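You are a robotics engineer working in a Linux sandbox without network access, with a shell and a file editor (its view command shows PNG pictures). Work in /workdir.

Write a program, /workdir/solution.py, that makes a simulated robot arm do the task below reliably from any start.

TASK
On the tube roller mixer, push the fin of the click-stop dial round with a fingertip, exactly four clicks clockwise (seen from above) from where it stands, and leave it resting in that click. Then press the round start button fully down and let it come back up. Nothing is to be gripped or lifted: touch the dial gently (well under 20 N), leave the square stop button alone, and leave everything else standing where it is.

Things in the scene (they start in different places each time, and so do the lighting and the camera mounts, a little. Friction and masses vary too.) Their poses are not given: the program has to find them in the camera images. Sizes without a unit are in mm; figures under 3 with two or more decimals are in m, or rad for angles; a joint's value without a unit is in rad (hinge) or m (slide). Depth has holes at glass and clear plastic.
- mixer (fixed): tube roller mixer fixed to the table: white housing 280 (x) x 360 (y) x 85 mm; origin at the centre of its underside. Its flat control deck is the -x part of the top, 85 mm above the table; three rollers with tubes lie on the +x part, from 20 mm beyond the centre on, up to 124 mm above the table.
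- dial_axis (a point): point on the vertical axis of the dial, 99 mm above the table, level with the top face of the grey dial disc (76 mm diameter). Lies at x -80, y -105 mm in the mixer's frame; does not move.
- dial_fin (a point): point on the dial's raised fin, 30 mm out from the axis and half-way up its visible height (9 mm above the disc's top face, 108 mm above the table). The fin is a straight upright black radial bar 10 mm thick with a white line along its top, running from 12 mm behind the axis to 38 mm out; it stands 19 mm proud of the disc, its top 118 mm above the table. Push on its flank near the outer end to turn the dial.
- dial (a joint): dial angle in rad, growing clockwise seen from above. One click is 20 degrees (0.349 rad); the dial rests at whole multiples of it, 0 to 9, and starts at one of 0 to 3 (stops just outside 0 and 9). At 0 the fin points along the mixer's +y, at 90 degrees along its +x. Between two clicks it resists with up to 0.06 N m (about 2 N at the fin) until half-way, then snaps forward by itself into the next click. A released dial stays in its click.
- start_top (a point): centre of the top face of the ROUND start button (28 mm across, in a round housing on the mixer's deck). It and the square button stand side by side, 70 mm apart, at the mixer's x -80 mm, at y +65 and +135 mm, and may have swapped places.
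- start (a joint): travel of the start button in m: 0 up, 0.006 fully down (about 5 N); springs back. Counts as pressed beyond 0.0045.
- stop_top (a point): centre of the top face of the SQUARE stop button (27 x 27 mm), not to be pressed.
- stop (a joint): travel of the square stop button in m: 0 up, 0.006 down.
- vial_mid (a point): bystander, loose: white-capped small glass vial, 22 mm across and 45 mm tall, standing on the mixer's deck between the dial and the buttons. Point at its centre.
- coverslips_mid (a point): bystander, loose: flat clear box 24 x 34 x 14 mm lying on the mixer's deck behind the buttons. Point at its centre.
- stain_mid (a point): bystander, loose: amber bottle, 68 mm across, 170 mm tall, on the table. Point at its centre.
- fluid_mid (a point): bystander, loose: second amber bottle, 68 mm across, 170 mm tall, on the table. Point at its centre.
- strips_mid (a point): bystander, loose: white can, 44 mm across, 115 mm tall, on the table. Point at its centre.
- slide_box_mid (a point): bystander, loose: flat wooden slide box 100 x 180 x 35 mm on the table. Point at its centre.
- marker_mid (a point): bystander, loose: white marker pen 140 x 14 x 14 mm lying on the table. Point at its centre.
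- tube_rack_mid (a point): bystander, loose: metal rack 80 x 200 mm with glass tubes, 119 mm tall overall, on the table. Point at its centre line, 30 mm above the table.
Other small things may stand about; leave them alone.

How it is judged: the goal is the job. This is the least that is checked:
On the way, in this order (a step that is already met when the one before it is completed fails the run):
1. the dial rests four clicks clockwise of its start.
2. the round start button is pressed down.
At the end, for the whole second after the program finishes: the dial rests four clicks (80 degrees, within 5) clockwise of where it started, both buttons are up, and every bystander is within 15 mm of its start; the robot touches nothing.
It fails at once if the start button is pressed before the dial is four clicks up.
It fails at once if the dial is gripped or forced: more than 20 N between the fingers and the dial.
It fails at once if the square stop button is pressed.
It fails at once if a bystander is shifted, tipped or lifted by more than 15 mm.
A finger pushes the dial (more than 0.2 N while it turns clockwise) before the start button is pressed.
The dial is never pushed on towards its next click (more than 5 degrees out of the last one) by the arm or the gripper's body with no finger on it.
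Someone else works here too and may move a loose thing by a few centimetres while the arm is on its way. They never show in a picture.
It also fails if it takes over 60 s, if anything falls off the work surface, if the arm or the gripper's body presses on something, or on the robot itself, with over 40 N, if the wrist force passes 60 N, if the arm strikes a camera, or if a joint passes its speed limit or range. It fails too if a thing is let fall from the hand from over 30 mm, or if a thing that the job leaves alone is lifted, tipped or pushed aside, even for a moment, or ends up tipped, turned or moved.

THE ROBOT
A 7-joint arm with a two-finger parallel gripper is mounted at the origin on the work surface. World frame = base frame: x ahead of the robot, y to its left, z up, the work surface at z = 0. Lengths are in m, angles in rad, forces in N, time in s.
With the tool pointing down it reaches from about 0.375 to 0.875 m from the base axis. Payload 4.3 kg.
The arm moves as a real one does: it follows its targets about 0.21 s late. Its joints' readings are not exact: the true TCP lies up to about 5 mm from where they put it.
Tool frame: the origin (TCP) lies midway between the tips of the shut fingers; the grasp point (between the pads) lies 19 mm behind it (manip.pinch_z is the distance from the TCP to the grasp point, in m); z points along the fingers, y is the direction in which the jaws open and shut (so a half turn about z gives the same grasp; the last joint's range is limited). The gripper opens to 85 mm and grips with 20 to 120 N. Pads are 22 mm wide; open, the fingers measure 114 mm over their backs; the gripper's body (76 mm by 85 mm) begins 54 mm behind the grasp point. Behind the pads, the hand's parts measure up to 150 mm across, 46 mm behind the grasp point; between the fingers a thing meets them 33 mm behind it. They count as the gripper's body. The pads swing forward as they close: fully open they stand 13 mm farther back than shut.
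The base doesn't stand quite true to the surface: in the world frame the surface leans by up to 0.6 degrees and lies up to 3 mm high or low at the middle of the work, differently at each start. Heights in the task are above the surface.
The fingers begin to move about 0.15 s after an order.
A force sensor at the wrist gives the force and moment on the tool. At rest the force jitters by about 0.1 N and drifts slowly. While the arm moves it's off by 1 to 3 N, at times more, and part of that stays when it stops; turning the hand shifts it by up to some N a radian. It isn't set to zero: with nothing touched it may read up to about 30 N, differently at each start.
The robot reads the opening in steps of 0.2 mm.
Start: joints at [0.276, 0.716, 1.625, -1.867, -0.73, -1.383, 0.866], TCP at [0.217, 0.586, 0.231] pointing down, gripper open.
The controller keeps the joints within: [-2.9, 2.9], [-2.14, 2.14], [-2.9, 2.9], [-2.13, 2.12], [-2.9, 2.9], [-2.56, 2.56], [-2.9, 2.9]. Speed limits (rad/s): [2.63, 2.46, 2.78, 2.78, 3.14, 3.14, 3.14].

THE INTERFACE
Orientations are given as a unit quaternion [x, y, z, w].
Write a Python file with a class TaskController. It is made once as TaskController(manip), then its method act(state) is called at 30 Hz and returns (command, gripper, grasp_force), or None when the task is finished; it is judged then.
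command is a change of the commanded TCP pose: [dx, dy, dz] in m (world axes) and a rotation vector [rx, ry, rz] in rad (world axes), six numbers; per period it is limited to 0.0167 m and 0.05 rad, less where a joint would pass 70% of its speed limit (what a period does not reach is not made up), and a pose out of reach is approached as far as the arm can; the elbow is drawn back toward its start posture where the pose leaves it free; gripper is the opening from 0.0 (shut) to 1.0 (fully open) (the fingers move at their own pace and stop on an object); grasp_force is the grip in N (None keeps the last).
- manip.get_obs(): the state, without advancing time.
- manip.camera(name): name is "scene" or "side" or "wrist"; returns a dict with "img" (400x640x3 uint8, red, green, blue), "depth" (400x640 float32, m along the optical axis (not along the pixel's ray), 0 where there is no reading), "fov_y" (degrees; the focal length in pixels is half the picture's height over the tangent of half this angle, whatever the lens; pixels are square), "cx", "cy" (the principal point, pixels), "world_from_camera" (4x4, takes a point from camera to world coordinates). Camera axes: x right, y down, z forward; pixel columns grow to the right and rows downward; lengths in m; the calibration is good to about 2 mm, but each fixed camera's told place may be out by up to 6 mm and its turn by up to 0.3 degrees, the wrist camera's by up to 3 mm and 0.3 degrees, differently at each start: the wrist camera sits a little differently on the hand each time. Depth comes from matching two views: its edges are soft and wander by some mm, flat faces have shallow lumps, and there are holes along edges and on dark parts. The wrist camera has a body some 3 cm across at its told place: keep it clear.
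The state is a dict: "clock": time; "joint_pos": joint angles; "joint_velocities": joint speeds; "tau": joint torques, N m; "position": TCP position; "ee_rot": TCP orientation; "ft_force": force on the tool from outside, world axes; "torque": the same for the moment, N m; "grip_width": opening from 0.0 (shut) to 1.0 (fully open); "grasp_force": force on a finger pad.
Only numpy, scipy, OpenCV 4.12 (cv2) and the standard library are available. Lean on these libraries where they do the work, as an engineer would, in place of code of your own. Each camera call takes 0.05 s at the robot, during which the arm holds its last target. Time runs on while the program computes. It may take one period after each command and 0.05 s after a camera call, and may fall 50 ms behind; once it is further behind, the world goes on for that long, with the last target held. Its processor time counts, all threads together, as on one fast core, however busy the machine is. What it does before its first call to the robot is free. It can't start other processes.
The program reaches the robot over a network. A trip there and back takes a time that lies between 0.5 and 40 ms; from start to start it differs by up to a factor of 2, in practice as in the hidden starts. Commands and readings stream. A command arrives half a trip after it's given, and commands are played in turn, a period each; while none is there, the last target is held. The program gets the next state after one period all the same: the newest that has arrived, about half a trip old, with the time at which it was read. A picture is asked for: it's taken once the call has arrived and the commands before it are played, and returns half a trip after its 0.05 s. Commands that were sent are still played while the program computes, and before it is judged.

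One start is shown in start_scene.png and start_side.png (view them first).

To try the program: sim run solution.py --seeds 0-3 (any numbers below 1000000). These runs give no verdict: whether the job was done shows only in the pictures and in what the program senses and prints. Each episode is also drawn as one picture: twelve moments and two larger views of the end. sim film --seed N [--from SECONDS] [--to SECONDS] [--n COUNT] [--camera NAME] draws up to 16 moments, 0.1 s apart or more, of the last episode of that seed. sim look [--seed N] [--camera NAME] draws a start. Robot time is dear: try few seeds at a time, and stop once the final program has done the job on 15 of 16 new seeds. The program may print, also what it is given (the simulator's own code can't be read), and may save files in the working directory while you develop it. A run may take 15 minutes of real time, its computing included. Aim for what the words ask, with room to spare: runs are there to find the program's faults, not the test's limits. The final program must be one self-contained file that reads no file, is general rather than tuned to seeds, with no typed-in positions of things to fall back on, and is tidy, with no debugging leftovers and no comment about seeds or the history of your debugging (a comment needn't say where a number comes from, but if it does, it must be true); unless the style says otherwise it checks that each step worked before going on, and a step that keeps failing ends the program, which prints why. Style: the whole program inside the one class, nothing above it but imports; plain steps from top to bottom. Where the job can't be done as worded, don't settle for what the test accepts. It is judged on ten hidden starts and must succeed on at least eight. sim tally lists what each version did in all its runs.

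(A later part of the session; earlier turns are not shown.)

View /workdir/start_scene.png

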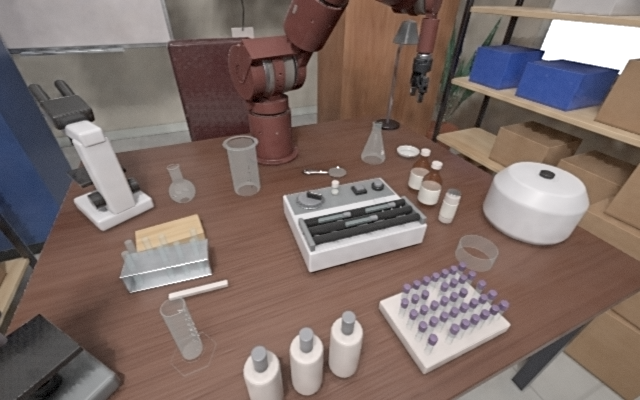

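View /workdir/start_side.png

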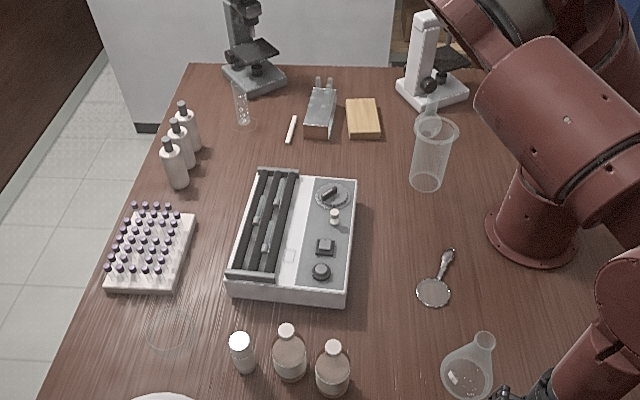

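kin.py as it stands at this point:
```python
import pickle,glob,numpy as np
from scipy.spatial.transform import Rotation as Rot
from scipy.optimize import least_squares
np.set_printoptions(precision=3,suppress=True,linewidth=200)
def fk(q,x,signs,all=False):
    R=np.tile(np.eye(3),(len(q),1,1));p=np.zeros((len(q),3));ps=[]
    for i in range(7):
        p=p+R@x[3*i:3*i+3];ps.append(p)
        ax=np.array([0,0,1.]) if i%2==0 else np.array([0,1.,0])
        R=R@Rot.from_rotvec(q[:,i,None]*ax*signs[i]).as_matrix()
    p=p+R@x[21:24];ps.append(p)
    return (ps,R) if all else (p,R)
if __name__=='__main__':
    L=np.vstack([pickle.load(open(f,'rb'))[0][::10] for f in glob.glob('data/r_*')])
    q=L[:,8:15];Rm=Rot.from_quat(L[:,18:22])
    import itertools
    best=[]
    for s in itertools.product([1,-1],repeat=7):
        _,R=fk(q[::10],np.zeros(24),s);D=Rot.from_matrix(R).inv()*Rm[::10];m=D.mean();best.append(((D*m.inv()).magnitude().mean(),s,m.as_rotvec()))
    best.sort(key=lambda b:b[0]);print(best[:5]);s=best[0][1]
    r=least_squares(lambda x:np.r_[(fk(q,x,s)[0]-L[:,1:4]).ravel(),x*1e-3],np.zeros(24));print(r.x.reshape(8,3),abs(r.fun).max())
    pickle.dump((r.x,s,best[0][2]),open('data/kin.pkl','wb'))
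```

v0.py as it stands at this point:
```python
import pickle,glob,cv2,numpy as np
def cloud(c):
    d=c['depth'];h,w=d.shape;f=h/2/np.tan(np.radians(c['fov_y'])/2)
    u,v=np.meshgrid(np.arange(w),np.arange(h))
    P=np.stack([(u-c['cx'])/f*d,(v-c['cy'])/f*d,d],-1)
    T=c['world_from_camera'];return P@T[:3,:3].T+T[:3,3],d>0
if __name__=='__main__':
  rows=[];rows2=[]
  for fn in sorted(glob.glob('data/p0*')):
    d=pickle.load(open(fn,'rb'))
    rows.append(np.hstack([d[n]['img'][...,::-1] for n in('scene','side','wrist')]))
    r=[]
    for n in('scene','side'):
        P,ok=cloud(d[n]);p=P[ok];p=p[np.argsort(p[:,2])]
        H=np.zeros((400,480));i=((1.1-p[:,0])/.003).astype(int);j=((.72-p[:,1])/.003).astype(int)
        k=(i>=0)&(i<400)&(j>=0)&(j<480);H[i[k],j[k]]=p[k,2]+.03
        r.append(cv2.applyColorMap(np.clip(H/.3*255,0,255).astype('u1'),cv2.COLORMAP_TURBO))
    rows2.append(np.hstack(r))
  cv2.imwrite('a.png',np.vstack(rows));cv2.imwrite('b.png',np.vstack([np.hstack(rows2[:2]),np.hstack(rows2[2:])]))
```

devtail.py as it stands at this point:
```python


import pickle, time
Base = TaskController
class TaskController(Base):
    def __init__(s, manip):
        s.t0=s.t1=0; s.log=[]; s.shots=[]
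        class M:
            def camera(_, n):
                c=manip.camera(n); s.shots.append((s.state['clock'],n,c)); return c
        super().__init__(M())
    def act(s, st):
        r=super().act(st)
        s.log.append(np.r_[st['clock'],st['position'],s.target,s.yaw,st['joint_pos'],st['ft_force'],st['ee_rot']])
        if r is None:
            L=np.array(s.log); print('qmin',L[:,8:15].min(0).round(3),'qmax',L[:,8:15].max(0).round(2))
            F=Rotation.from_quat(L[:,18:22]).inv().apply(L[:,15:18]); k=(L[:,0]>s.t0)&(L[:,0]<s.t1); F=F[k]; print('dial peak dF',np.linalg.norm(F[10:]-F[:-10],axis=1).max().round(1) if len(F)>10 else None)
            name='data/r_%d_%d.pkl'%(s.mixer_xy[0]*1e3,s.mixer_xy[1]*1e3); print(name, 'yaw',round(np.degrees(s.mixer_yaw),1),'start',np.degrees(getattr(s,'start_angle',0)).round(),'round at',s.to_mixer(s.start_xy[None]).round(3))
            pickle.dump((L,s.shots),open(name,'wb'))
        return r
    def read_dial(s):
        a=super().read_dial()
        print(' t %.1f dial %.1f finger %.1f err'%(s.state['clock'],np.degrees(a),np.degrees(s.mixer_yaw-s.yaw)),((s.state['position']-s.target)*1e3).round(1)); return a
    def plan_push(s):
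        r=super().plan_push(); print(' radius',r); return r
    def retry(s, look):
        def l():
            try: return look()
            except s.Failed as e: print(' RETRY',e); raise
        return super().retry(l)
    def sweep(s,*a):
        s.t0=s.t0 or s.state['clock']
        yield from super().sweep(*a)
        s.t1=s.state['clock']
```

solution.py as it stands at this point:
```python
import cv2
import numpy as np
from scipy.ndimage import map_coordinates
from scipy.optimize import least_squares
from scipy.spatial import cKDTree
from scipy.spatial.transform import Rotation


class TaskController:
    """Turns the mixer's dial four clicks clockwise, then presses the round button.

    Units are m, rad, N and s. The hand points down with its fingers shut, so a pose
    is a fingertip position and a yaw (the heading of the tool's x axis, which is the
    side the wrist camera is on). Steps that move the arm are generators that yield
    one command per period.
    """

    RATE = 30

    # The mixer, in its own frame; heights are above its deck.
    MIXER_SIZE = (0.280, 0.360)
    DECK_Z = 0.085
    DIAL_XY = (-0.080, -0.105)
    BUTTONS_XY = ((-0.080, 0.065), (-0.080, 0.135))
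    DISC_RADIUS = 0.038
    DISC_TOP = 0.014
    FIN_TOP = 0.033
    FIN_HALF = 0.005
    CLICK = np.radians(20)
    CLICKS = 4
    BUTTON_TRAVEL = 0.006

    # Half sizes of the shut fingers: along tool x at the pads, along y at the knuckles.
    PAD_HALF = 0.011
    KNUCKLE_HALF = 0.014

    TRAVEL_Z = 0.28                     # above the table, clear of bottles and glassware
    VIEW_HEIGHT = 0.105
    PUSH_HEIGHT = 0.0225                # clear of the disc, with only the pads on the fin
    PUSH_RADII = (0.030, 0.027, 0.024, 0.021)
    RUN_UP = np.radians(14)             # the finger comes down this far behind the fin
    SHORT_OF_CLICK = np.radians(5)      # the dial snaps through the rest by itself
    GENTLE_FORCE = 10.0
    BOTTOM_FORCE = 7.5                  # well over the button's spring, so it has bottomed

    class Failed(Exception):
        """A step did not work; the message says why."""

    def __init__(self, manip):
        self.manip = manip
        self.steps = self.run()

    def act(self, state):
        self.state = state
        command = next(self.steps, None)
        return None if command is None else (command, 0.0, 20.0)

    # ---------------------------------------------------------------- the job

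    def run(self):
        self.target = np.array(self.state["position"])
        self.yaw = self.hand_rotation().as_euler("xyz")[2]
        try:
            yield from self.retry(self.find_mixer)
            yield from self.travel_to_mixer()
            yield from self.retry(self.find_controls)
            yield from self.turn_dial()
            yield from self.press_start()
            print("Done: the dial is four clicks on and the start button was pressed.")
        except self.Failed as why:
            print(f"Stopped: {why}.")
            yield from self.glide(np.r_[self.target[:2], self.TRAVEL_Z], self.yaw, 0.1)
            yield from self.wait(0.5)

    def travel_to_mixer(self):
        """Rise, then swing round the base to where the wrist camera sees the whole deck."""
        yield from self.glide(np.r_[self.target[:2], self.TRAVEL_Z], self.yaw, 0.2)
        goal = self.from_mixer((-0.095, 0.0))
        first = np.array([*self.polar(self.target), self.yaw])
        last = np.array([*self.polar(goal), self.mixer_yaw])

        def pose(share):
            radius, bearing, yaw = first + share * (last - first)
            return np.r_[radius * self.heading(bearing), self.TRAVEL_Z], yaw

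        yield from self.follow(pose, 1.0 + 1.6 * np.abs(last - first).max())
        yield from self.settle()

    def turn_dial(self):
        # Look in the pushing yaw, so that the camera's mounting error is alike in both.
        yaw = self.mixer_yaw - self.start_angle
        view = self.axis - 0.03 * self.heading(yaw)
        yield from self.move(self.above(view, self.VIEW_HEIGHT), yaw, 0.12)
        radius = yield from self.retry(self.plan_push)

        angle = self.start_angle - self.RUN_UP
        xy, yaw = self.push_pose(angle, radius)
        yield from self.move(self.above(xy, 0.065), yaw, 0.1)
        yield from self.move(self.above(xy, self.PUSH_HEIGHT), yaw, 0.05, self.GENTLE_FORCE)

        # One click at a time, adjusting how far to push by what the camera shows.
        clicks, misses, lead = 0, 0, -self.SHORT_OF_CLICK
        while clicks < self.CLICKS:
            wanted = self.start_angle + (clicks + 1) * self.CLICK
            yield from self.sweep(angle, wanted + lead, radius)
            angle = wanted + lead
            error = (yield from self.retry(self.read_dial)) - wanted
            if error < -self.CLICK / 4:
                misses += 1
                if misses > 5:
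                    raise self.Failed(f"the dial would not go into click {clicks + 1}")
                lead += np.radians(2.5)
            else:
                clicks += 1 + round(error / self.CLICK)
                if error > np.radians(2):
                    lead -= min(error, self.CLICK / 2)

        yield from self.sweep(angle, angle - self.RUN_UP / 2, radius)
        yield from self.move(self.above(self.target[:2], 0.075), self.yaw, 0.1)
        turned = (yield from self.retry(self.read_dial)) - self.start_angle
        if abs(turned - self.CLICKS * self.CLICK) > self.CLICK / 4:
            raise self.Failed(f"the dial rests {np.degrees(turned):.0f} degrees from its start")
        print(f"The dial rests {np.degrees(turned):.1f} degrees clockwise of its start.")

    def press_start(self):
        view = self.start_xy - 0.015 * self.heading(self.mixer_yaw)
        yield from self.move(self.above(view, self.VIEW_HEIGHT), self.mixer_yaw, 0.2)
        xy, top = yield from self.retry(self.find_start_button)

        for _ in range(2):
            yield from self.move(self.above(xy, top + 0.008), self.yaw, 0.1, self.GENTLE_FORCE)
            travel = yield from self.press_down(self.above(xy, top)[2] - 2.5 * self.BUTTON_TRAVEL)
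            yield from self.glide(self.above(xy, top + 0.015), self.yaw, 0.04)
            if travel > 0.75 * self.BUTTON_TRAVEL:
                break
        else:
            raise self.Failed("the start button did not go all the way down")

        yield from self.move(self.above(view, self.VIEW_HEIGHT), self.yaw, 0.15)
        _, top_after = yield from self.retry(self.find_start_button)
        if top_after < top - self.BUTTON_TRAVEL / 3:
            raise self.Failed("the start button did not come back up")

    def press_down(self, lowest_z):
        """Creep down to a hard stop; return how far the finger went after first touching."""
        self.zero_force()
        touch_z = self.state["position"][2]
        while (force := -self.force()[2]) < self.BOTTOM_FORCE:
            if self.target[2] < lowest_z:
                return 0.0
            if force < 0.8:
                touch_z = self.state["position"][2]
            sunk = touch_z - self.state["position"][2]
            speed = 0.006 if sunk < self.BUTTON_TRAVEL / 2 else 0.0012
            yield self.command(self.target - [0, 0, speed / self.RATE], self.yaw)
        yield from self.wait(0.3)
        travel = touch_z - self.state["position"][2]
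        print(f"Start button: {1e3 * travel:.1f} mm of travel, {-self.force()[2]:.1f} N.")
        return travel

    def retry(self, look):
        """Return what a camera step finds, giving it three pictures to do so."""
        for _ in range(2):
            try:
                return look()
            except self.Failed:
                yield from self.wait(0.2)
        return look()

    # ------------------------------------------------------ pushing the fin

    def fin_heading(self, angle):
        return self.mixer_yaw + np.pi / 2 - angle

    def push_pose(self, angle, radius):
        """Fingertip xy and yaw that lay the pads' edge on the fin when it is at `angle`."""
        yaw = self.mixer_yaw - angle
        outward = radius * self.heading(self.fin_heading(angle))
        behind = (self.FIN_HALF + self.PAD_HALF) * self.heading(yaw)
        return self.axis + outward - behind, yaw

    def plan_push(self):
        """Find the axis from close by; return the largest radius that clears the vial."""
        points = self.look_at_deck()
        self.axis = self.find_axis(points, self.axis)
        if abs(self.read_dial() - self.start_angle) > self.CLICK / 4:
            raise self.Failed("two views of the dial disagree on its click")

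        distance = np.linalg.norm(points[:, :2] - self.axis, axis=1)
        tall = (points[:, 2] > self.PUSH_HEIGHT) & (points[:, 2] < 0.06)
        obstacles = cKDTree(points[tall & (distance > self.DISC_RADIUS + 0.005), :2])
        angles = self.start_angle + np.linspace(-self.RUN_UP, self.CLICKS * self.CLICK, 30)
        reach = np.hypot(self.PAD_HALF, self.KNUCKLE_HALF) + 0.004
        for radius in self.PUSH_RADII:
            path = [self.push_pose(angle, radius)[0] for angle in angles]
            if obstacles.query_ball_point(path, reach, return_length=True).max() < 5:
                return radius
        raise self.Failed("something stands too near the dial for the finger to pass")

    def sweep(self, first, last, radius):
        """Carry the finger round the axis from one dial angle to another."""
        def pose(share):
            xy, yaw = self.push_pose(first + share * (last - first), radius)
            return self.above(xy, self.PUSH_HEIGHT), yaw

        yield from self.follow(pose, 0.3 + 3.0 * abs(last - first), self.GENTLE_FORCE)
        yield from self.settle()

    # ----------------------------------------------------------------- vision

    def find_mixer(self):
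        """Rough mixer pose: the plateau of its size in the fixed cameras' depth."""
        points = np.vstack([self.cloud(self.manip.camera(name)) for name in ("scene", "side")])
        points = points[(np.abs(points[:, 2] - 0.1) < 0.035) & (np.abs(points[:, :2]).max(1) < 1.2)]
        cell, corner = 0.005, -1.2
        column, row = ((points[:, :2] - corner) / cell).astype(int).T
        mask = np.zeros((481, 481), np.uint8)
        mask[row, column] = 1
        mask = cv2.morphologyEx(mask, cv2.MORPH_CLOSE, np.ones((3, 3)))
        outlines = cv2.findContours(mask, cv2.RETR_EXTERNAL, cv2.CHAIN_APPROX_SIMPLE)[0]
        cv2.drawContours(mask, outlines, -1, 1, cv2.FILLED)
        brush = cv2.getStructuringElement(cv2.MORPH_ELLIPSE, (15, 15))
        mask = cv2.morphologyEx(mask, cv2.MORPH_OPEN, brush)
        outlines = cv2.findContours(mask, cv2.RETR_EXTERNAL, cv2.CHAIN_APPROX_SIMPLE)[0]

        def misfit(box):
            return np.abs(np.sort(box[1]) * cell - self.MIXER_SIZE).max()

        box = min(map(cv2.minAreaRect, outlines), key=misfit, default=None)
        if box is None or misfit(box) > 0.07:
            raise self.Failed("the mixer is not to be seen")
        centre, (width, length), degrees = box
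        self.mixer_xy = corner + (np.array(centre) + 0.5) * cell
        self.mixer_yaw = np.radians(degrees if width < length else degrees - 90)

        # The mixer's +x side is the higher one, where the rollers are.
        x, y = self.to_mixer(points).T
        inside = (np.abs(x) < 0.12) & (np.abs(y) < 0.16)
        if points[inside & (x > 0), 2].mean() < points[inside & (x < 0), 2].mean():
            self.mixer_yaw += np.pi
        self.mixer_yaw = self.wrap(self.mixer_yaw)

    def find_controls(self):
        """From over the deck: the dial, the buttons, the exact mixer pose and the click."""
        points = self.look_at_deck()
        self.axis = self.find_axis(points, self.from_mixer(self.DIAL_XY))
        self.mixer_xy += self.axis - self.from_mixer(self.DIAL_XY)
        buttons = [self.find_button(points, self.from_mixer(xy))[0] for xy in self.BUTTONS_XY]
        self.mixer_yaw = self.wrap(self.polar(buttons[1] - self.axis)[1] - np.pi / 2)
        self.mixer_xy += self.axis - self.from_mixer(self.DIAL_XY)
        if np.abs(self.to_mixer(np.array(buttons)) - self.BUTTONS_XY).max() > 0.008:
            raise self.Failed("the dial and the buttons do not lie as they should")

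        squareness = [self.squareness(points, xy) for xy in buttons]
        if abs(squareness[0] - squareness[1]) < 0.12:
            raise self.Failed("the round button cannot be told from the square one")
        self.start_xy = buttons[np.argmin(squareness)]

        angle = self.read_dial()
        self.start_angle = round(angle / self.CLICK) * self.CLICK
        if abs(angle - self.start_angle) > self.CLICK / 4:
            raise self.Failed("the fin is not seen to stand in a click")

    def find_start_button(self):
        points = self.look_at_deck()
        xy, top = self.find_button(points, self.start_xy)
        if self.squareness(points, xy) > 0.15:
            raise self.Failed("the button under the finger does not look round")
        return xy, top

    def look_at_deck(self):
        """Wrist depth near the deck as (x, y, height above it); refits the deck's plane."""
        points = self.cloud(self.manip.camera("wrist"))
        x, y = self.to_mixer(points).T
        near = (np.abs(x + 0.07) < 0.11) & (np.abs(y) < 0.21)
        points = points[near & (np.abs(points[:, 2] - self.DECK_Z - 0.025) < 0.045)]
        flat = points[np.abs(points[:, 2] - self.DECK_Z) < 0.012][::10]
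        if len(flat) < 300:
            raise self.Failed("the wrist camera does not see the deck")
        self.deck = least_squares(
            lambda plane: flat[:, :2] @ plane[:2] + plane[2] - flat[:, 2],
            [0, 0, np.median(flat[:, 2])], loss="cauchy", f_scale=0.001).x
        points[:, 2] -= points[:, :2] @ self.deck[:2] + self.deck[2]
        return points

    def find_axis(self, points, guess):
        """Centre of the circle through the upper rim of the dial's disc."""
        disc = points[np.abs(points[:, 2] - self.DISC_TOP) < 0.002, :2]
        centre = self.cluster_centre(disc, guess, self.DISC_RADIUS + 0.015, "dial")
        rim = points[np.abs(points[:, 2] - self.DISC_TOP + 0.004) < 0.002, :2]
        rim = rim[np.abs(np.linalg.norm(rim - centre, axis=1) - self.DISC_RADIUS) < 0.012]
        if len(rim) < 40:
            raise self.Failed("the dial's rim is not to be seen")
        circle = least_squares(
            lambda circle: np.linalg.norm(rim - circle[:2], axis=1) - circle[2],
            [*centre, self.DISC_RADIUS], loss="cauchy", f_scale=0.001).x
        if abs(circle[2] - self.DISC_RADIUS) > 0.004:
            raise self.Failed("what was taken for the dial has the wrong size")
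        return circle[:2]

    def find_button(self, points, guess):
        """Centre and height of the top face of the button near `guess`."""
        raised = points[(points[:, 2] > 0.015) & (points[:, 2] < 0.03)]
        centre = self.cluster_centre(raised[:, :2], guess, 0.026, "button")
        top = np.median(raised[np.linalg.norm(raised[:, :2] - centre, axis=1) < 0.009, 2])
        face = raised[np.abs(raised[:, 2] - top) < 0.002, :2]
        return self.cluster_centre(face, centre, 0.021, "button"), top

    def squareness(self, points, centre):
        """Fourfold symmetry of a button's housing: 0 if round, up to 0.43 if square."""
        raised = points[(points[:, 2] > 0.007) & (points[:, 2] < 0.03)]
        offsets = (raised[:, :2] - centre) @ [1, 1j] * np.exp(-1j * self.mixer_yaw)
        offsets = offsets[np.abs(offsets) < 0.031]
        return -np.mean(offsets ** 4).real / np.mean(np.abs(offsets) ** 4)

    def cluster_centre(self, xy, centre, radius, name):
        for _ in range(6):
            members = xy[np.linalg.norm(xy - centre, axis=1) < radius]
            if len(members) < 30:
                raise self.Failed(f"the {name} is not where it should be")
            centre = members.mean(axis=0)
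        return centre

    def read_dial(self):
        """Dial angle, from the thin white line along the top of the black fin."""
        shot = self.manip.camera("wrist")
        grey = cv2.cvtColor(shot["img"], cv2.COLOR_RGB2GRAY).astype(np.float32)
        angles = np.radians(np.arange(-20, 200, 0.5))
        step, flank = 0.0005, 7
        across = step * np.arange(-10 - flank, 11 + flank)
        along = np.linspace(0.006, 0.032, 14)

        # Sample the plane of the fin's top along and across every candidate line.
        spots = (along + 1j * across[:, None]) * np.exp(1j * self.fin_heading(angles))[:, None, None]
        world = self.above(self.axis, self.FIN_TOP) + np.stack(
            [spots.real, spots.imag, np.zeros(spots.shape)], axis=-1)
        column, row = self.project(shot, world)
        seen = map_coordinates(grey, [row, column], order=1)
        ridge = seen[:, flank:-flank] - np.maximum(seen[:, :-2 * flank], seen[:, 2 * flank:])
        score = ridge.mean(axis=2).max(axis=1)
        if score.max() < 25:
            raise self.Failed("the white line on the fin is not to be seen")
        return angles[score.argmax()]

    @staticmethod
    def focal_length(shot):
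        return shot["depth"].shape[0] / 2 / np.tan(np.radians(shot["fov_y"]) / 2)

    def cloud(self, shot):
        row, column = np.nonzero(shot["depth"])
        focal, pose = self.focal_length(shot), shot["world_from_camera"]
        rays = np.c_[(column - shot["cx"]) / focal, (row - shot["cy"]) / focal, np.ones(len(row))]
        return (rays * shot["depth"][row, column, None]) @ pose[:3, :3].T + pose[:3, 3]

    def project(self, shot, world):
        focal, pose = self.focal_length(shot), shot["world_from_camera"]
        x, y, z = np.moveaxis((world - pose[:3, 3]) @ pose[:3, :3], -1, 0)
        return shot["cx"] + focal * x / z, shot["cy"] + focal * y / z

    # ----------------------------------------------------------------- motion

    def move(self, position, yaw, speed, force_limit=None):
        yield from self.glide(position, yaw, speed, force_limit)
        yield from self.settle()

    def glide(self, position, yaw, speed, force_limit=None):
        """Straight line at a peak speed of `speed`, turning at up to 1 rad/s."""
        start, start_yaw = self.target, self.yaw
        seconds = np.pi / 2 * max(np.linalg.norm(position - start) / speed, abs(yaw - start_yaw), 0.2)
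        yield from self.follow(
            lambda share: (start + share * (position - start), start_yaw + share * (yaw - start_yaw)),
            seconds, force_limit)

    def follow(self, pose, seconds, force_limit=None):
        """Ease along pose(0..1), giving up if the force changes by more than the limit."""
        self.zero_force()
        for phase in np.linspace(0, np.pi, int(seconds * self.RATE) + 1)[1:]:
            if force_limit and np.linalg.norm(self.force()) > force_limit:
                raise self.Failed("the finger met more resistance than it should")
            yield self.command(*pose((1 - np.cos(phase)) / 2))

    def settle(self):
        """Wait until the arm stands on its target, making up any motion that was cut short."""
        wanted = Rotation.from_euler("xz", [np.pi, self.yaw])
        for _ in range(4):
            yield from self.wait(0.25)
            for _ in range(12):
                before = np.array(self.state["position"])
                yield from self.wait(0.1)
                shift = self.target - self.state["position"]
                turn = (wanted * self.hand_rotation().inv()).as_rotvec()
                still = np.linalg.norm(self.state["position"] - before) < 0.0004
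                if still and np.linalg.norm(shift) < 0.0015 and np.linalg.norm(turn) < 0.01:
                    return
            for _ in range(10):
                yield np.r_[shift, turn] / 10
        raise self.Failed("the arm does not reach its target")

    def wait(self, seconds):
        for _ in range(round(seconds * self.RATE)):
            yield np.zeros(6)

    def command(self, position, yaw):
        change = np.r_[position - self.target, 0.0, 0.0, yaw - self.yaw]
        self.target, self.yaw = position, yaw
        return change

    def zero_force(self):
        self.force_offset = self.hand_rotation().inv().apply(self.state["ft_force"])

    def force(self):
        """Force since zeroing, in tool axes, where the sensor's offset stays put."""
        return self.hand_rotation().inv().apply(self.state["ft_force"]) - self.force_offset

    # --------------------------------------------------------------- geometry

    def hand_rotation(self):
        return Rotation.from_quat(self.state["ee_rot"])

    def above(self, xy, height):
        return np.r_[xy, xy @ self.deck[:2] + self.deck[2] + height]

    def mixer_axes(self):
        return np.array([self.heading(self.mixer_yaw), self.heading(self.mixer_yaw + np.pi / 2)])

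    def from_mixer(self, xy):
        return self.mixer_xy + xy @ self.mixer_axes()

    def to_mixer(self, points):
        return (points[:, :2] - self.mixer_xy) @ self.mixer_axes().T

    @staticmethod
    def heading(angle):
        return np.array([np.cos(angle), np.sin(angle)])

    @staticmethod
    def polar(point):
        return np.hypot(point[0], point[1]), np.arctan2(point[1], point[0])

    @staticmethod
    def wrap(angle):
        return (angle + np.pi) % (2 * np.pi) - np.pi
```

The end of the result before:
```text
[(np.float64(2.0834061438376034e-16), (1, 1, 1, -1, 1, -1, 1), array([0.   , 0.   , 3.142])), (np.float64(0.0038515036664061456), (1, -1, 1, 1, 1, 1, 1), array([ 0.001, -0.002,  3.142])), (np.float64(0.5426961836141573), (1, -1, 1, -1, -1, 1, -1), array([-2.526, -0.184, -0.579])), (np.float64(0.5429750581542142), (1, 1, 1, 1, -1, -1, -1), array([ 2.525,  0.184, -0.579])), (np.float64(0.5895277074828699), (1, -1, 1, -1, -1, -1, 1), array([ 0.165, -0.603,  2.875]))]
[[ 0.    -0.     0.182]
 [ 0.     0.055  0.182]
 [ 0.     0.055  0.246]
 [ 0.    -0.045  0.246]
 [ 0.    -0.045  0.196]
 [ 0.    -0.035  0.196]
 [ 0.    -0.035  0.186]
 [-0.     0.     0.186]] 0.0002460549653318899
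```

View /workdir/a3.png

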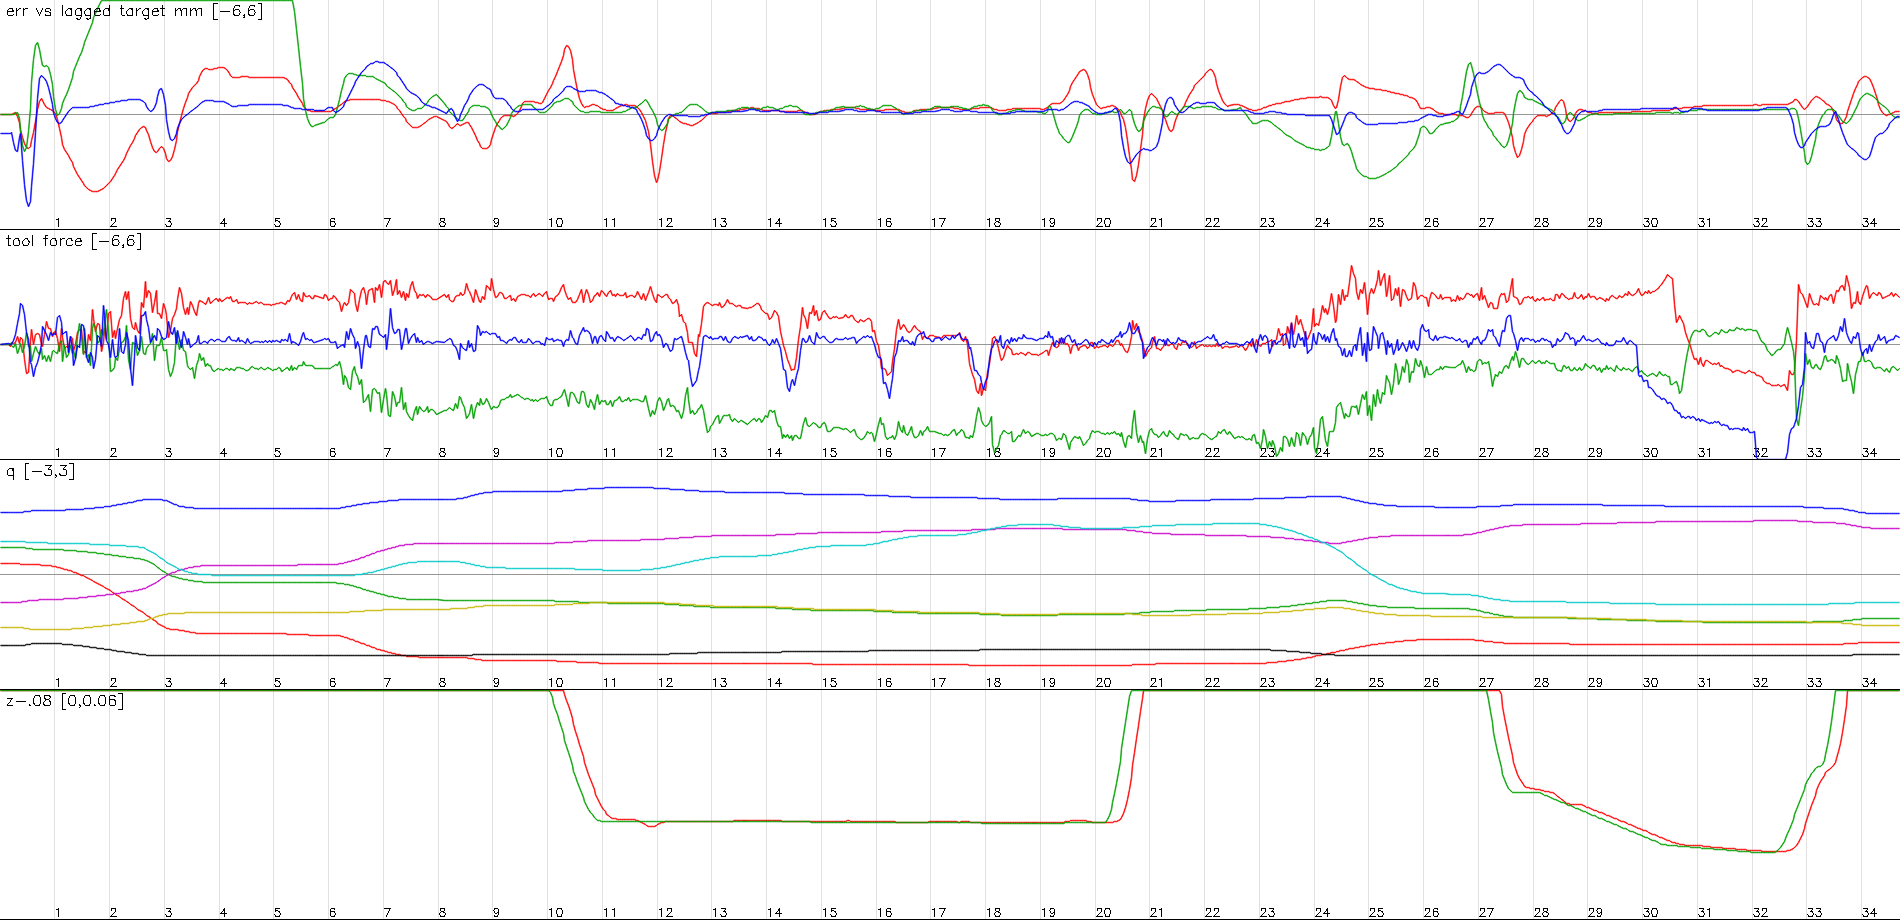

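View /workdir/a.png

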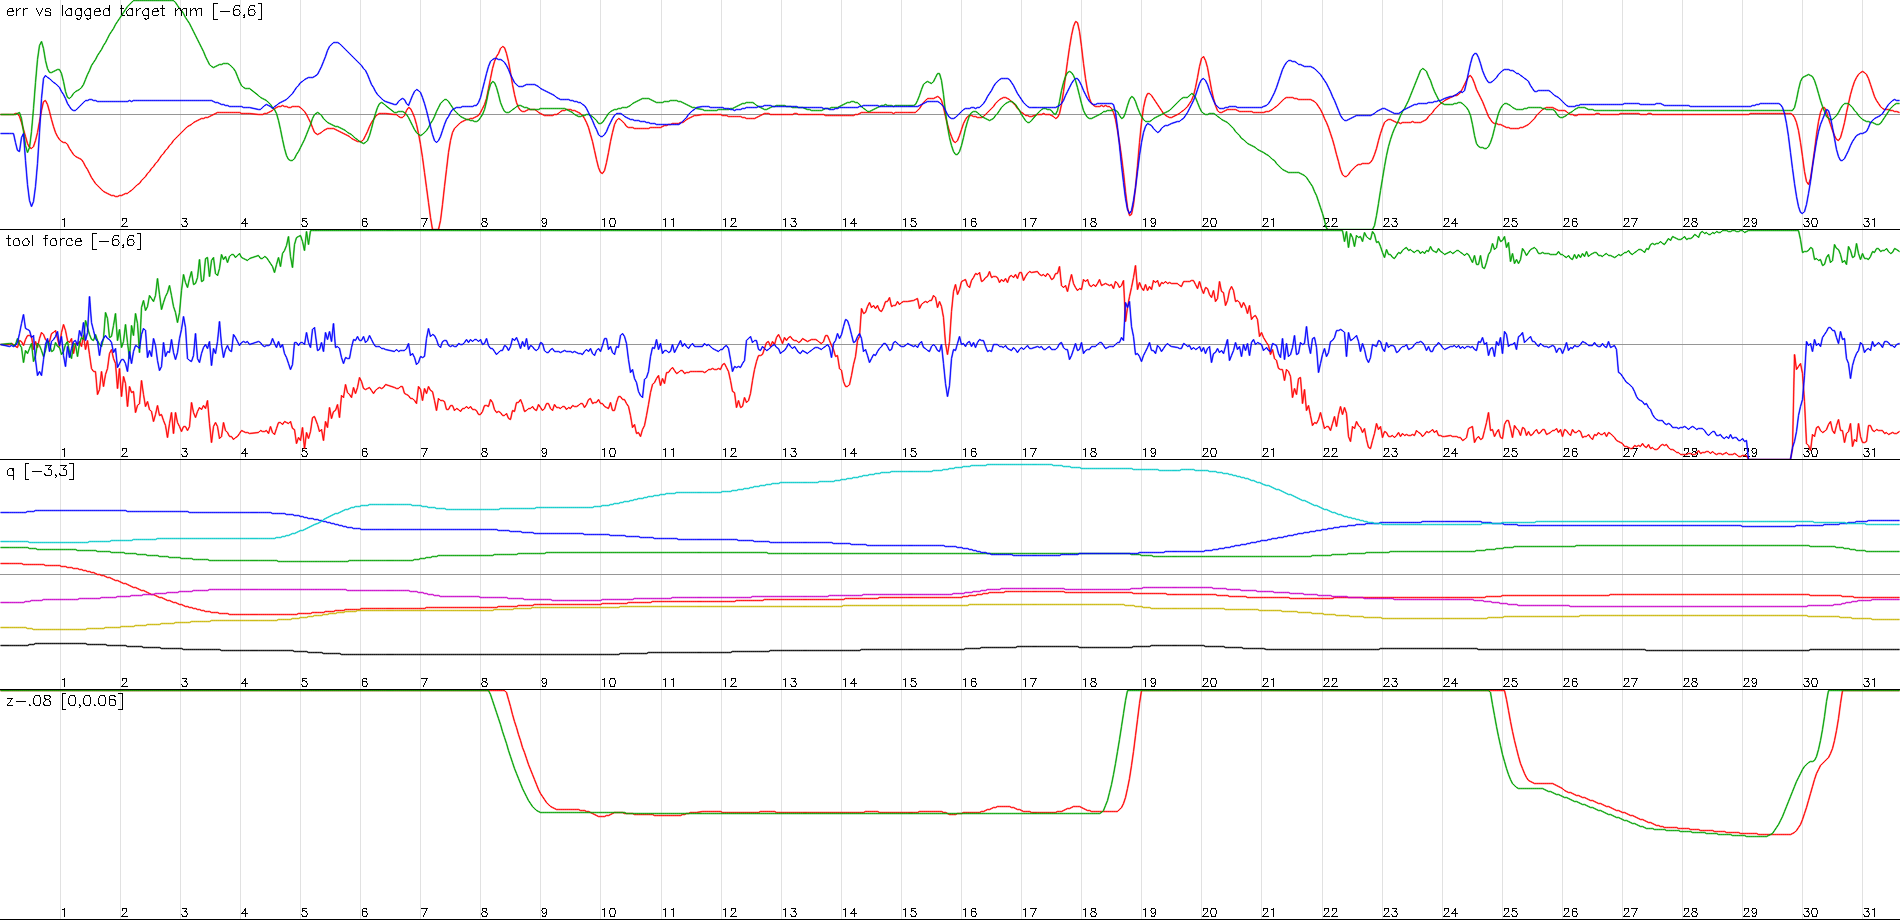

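```bash
cd /workdir; cat > kin2.py <<'E'
import pickle,glob,numpy as np
from kin import fk
from v0 import cloud
from scipy.spatial.transform import Rotation as Rot
from scipy.optimize import least_squares
np.set_printoptions(precision=2,suppress=True,linewidth=200)
x,s,_=pickle.load(open('data/kin.pkl','rb'))
# smallest radius with the elbow at its limit, per elbow posture
for z in(.105,.19,.28):
  for name,q0,rng in(('plain',[-.7,.4,1,-2.12,-.4,-.7,1],np.arange(1.8,-1.9,-.3)),):
    row=[];q=np.array([-1.3,.6,1.8,-2.12,-.6,-1.,1])
    for q3 in rng:
        def f(v):
            qq=np.array([[v[0],v[1],q3,-2.12,v[2],v[3],0]]);p,R=fk(qq,x,s)
            return np.r_[p[0,1],p[0,2]-z,R[0,:2,2]]
        r=least_squares(f,q[[0,1,4,5]]);q[[0,1,4,5]]=r.x;q[2]=q3
        row.append((q3,fk(q[None],x,s)[0][0,0],q[1],q[0],r.cost))
    print(z);print(np.array(row).T)
d=pickle.load(open(sorted(glob.glob('data/p0*'))[0],'rb'));P,ok=cloud(d['scene'])
for u,v in((400,105),(413,12),(100,130),(95,180),(385,140)):
    k=ok[v-3:v+3,u-3:u+3];print(u,v,np.median(P[v-3:v+3,u-3:u+3][k],0) if k.any() else None)
L=pickle.load(open('data/r_544_-47.pkl','rb'))[0];ps,_=fk(L[:,8:15],x,s,True);print(ps[3][::60])
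E
python3 kin2.py
```

```text
0.105
[[ 1.8   1.5   1.2   0.9   0.6   0.3  -0.   -0.3  -0.6  -0.9  -1.2  -1.5  -1.8 ]
 [ 0.59  0.58  0.56  0.54  0.51  0.47  0.43  0.39  0.34  0.31  0.29  0.29  0.3 ]
 [ 1.13  0.82  0.63  0.52  0.46  0.44  0.45  0.5   0.59  0.76  1.04  1.4   1.74]
 [-0.99 -0.92 -0.77 -0.58 -0.36 -0.13  0.11  0.36  0.58  0.74  0.8   0.74  0.57]
 [ 0.    0.    0.    0.    0.    0.    0.    0.    0.    0.    0.    0.    0.  ]]
0.19
[[ 1.8   1.5   1.2   0.9   0.6   0.3  -0.   -0.3  -0.6  -0.9  -1.2  -1.5  -1.8 ]
 [ 0.56  0.55  0.52  0.5   0.47  0.43  0.4   0.36  0.33  0.3   0.27  0.25  0.26]
 [ 0.77  0.5   0.36  0.28  0.25  0.24  0.25  0.27  0.33  0.46  0.69  1.06  1.45]
 [-1.07 -0.98 -0.81 -0.61 -0.38 -0.14  0.12  0.39  0.66  0.9   1.    0.9   0.65]
 [ 0.    0.    0.    0.    0.    0.    0.    0.    0.    0.    0.    0.    0.  ]]
0.28
[[ 1.8   1.5   1.2   0.9   0.6   0.3  -0.   -0.3  -0.6  -0.9  -1.2  -1.5  -1.8 ]
 [ 0.47  0.47  0.45  0.43  0.4   0.37  0.34  0.31  0.28  0.26  0.26  0.27  0.29]
 [-0.04 -0.   -0.   -0.   -0.   -0.   -0.   -0.   -0.   -0.   -0.01  0.01  0.  ]
 [-1.43 -1.17 -0.93 -0.69 -0.43 -0.15  0.15  0.48  0.85  1.25  1.69  2.09  2.48]
 [ 0.    0.    0.    0.    0.    0.    0.    0.    0.    0.    0.    0.    0.  ]]
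400 105 [-0.08  0.7   0.03]
413 12 [0.05 0.59 0.48]
100 130 [ 0.29 -0.58  0.3 ]
95 180 [ 0.02 -0.76 -0.01]
385 140 None
[[ 0.31  0.21  0.71]
 [ 0.3  -0.03  0.78]
 [ 0.12  0.06  0.86]
 [ 0.12  0.07  0.85]
 [ 0.26  0.15  0.78]
 [ 0.29  0.13  0.76]
 [ 0.32  0.14  0.73]
 [ 0.35  0.17  0.7 ]
 [ 0.37  0.18  0.67]
 [ 0.39  0.19  0.64]
 [ 0.38  0.19  0.65]
 [ 0.34  0.17  0.7 ]
 [ 0.23  0.22  0.77]
 [ 0.16  0.34  0.71]
 [ 0.23  0.39  0.61]
 [ 0.23  0.4   0.57]
 [ 0.24  0.41  0.56]]
```

```bash
cd /workdir; python3 - <<'E'
s=open('solution.py').read()
def rep(a,b):
    global s
    assert s.count(a)==1,a
    s=s.replace(a,b)
rep("from scipy.spatial import cKDTree\n","")
rep('''    # Half sizes of the shut fingers: along tool x at the pads, along y at the knuckles.
    PAD_HALF = 0.011
    KNUCKLE_HALF = 0.014
''','''    # Half sizes of the shut fingers along tool x and y.
    PADS_HALF = (0.011, 0.007)
    KNUCKLES_HALF = (0.011, 0.014)
''')
rep('''    VIEW_HEIGHT = 0.105
''','''    OVERVIEW_Z = 0.22                   # low enough that the shoulder does not flip over
    VIEW_HEIGHT = 0.105
''')
rep('''    RUN_UP = np.radians(14)             # the finger comes down this far behind the fin
''','''    SKEW = np.radians(20)               # the hand trails the fin, so one pad corner pushes
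    RUN_UP = np.radians(22)             # the finger comes and goes this far behind the fin
''')
rep('''        """Rise, then swing round the base to where the wrist camera sees the whole deck."""''','''        """Rise, swing round the base, and come down to where the camera sees the whole deck."""''')
rep('''        goal = self.from_mixer((-0.095, 0.0))
''','')
rep("*self.polar(goal)","*self.polar(self.mixer_xy)")
rep('''np.abs(last - first).max())
        yield from self.settle()
''','''np.abs(last - first).max())
        view = self.from_mixer((self.DIAL_XY[0], 0.01))
        yield from self.move(np.r_[view, self.OVERVIEW_Z], self.yaw, 0.12)
''')
rep('''        yaw = self.mixer_yaw - self.start_angle
''','''        yaw = self.mixer_yaw - self.start_angle + self.SKEW
''')
rep("self.PUSH_HEIGHT), yaw, 0.05, self.GENTLE_FORCE)","self.PUSH_HEIGHT), yaw, 0.04, self.GENTLE_FORCE)")
rep('''angle - self.RUN_UP / 2, radius)
        yield from self.move(self.above(self.target[:2], 0.075), self.yaw, 0.1)''','''angle - self.RUN_UP, radius)
        yield from self.move(self.above(self.target[:2], 0.075), self.yaw, 0.05)''')
a=s.index("    def push_pose(");b=s.index("    def plan_push(")
s=s[:a]+'''    def push_pose(self, angle, radius):
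        """Fingertip xy and yaw that put a pad's corner on the fin when it is at `angle`."""
        forward = self.mixer_yaw - angle
        outward = radius * self.heading(self.fin_heading(angle))
        behind = self.FIN_HALF + self.heading(self.SKEW) @ self.PADS_HALF
        return self.axis + outward - behind * self.heading(forward), forward + self.SKEW

'''+s[b:]
a=s.index("        obstacles = cKDTree");b=s.index("        raise self.Failed(\"something stands")
s=s[:a]+'''        obstacles = points[tall & (distance > self.DISC_RADIUS + 0.005), :2]

        def blocked(xy, yaw):
            offsets = np.abs((obstacles - xy) @ self.axes(yaw).T)
            return np.all(offsets < np.add(self.KNUCKLES_HALF, 0.004), axis=1).sum() >= 5

        angles = self.start_angle + np.linspace(-self.RUN_UP, self.CLICKS * self.CLICK, 30)
        for radius in self.PUSH_RADII:
            if not any(blocked(*self.push_pose(angle, radius)) for angle in angles):
                return radius
'''+s[b:]
rep('''    def mixer_axes(self):
        return np.array([self.heading(self.mixer_yaw), self.heading(self.mixer_yaw + np.pi / 2)])
''','''    def axes(self, yaw):
        return np.array([self.heading(yaw), self.heading(yaw + np.pi / 2)])
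''')
s=s.replace("self.mixer_axes()","self.axes(self.mixer_yaw)")
open('solution.py','w').write(s)
d=open('devtail.py').read().replace("np.degrees(s.mixer_yaw-s.yaw)","np.degrees(s.mixer_yaw-s.yaw+s.SKEW)")
d+='''    def look_at_deck(s):
        P=super().look_at_deck(); m=s.to_mixer(P); k=(P[:,2]>.04)&(P[:,2]<.05)&(m[:,0]<0)
        if k.sum()>30: print('  vial',(np.median(m[k],0)*1e3).round(),end=';')
        return P
    def squareness(s,*a):
        v=super().squareness(*a); print(' sq %.2f'%v,end=';'); return v
'''
open('devtail.py','w').write(d)
E
cat solution.py devtail.py > dev.py; sim run dev.py --seeds 3,4,6,7
```

```text
seed 3: ran (38.58 s)
  peaks (forces smoothed over 0.04 s; joint_speed as a share of its limit): {'wrist_N': 16.79, 'joint_speed': 0.68}
  printed:
      vial [-72. -12.]; sq 0.42; sq 0.01; t 5.7 dial 59.5 finger 19.8 err [0.3 0.2 0.7]
      vial [-67. -14.]; t 9.5 dial 60.5 finger 60.0 err [ 0.4 -0.1  0.2]
     radius 0.03
     t 15.5 dial 80.0 finger 75.0 err [0.  0.  0.2]
     t 17.9 dial 96.5 finger 95.0 err [ 0.3 -0.   0.2]
     t 20.1 dial 120.0 finger 115.0 err [ 0.5 -0.1  0.4]
     t 22.5 dial 137.5 finger 135.0 err [ 0.5 -0.1  0.3]
     t 26.3 dial 141.5 finger 113.0 err [ 0.1  0.1 -0.1]
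    The dial rests 81.5 degrees clockwise of its start.
      vial [-69. -12.]; sq 0.02;Start button: 6.3 mm of travel, 14.2 N.
      vial [-69. -12.]; sq -0.01;Done: the dial is four clicks on and the start button was pressed.
    qmin [-1.279  0.179  0.225 -2.128 -0.73  -1.452  0.246] qmax [ 0.28  0.72  1.77 -1.8  -0.11 -0.58  1.99]
    dial peak dF 3.7
    data/r_544_-48.pkl yaw 2.0 start 60.0 round at [[-0.08   0.134]]
seed 4: ran (36.6 s)
  peaks (forces smoothed over 0.04 s; joint_speed as a share of its limit): {'wrist_N': 12.66, 'joint_speed': 0.22}
  printed:
      vial [-57.  -8.]; sq 0.44; sq -0.01; t 5.5 dial 60.0 finger 18.2 err [0.8 0.3 0.8]
      vial [-59. -12.]; t 7.3 dial 59.0 finger 60.0 err [0.1 0.5 0.6]
     radius 0.03
     t 13.4 dial 79.5 finger 75.0 err [-0.   0.3  0.4]
     t 15.1 dial 99.0 finger 95.0 err [0.  0.4 0.4]
     t 17.5 dial 119.5 finger 115.0 err [0.5 0.4 0.4]
     t 20.1 dial 140.5 finger 135.0 err [0.6 0.2 0.9]
     t 24.7 dial 140.0 finger 113.0 err [0.4 0.1 1.2]
    The dial rests 80.0 degrees clockwise of its start.
      vial [-58.  -8.]; sq -0.01;Start button: 6.4 mm of travel, 11.8 N.
      vial [-59.  -7.]; sq 0.01;Done: the dial is four clicks on and the start button was pressed.
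    qmin [-0.998  0.347  0.697 -2.12  -0.864 -1.453  0.827] qmax [ 0.28  0.78  1.68 -1.73 -0.4  -0.81  2.67]
    dial peak dF 5.5
    data/r_640_-1.pkl yaw -15.2 start 60.0 round at [[-0.08   0.134]]
seed 6: ran (35.59 s)
  peaks (forces smoothed over 0.04 s; joint_speed as a share of its limit): {'wrist_N': 13.6, 'joint_speed': 0.34}
  printed:
      vial [-52.  -8.]; sq -0.01; sq 0.40; t 5.8 dial -2.0 finger 17.0 err [-1.3  0.2 -0.6]
      vial [-49. -10.]; t 8.2 dial 0.0 finger 0.0 err [0.5 0.4 0.6]
     radius 0.03
     t 14.2 dial 18.5 finger 15.0 err [0.  0.2 0.4]
     t 15.9 dial 41.0 finger 35.0 err [-0.3  0.3  0.4]
     t 18.2 dial 60.5 finger 55.0 err [0.4 0.2 0.6]
     t 20.6 dial 81.0 finger 75.0 err [0.3 0.2 0.6]
     t 24.4 dial 80.0 finger 53.0 err [-0.2  0.2  0. ]
    The dial rests 80.0 degrees clockwise of its start.
      vial [-50.  -9.]; sq -0.02;Start button: 6.4 mm of travel, 13.0 N.
      vial [-50.  -9.]; sq -0.01;Done: the dial is four clicks on and the start button was pressed.
    qmin [-1.14   0.267  0.279 -2.126 -0.73  -1.453 -0.402] qmax [ 0.28  0.72  1.68 -1.8  -0.21 -0.67  1.25]
    dial peak dF 5.7
    data/r_595_-31.pkl yaw -5.1 start 0.0 round at [[-0.08   0.065]]
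seed 7: ran (36.8 s)
  peaks (forces smoothed over 0.04 s; joint_speed as a share of its limit): {'wrist_N': 12.95, 'joint_speed': 0.31}
  printed:
      vial [-77. -14.]; sq 0.43; sq -0.01; t 5.5 dial 1.5 finger 19.4 err [0.3 0.1 0.5]
      vial [-74. -12.]; t 7.8 dial -1.0 finger 0.0 err [0.3 0.7 1. ]
     radius 0.03
     t 14.0 dial 19.5 finger 15.0 err [-0.   0.2  0.4]
     t 16.3 dial 39.5 finger 35.0 err [0.2 0.3 0.5]
     t 18.6 dial 60.5 finger 55.0 err [0.5 0.3 0.6]
     t 20.9 dial 80.0 finger 75.0 err [0.2 0.2 0.6]
     t 24.8 dial 80.5 finger 53.0 err [-0.2  0.2  0. ]
    The dial rests 80.5 degrees clockwise of its start.
      vial [-75. -12.]; sq 0.02;Start button: 6.3 mm of travel, 12.5 N.
      vial [-74. -12.]; sq 0.03;Done: the dial is four clicks on and the start button was pressed.
    qmin [-0.894  0.254  0.206 -2.125 -0.73  -1.453 -0.139] qmax [ 0.28  0.72  1.68 -1.8  -0.16 -0.64  1.49]
    dial peak dF 4.6
    data/r_603_67.pkl yaw -10.1 start 0.0 round at [[-0.08   0.135]]
seed 3 drawn, picture: /workdir/pics/film_16_3.png
seed 4 drawn, picture: /workdir/pics/film_16_4.png
seed 6 drawn, picture: /workdir/pics/film_16_6.png
seed 7 drawn, picture: /workdir/pics/film_16_7.png
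4 run
```

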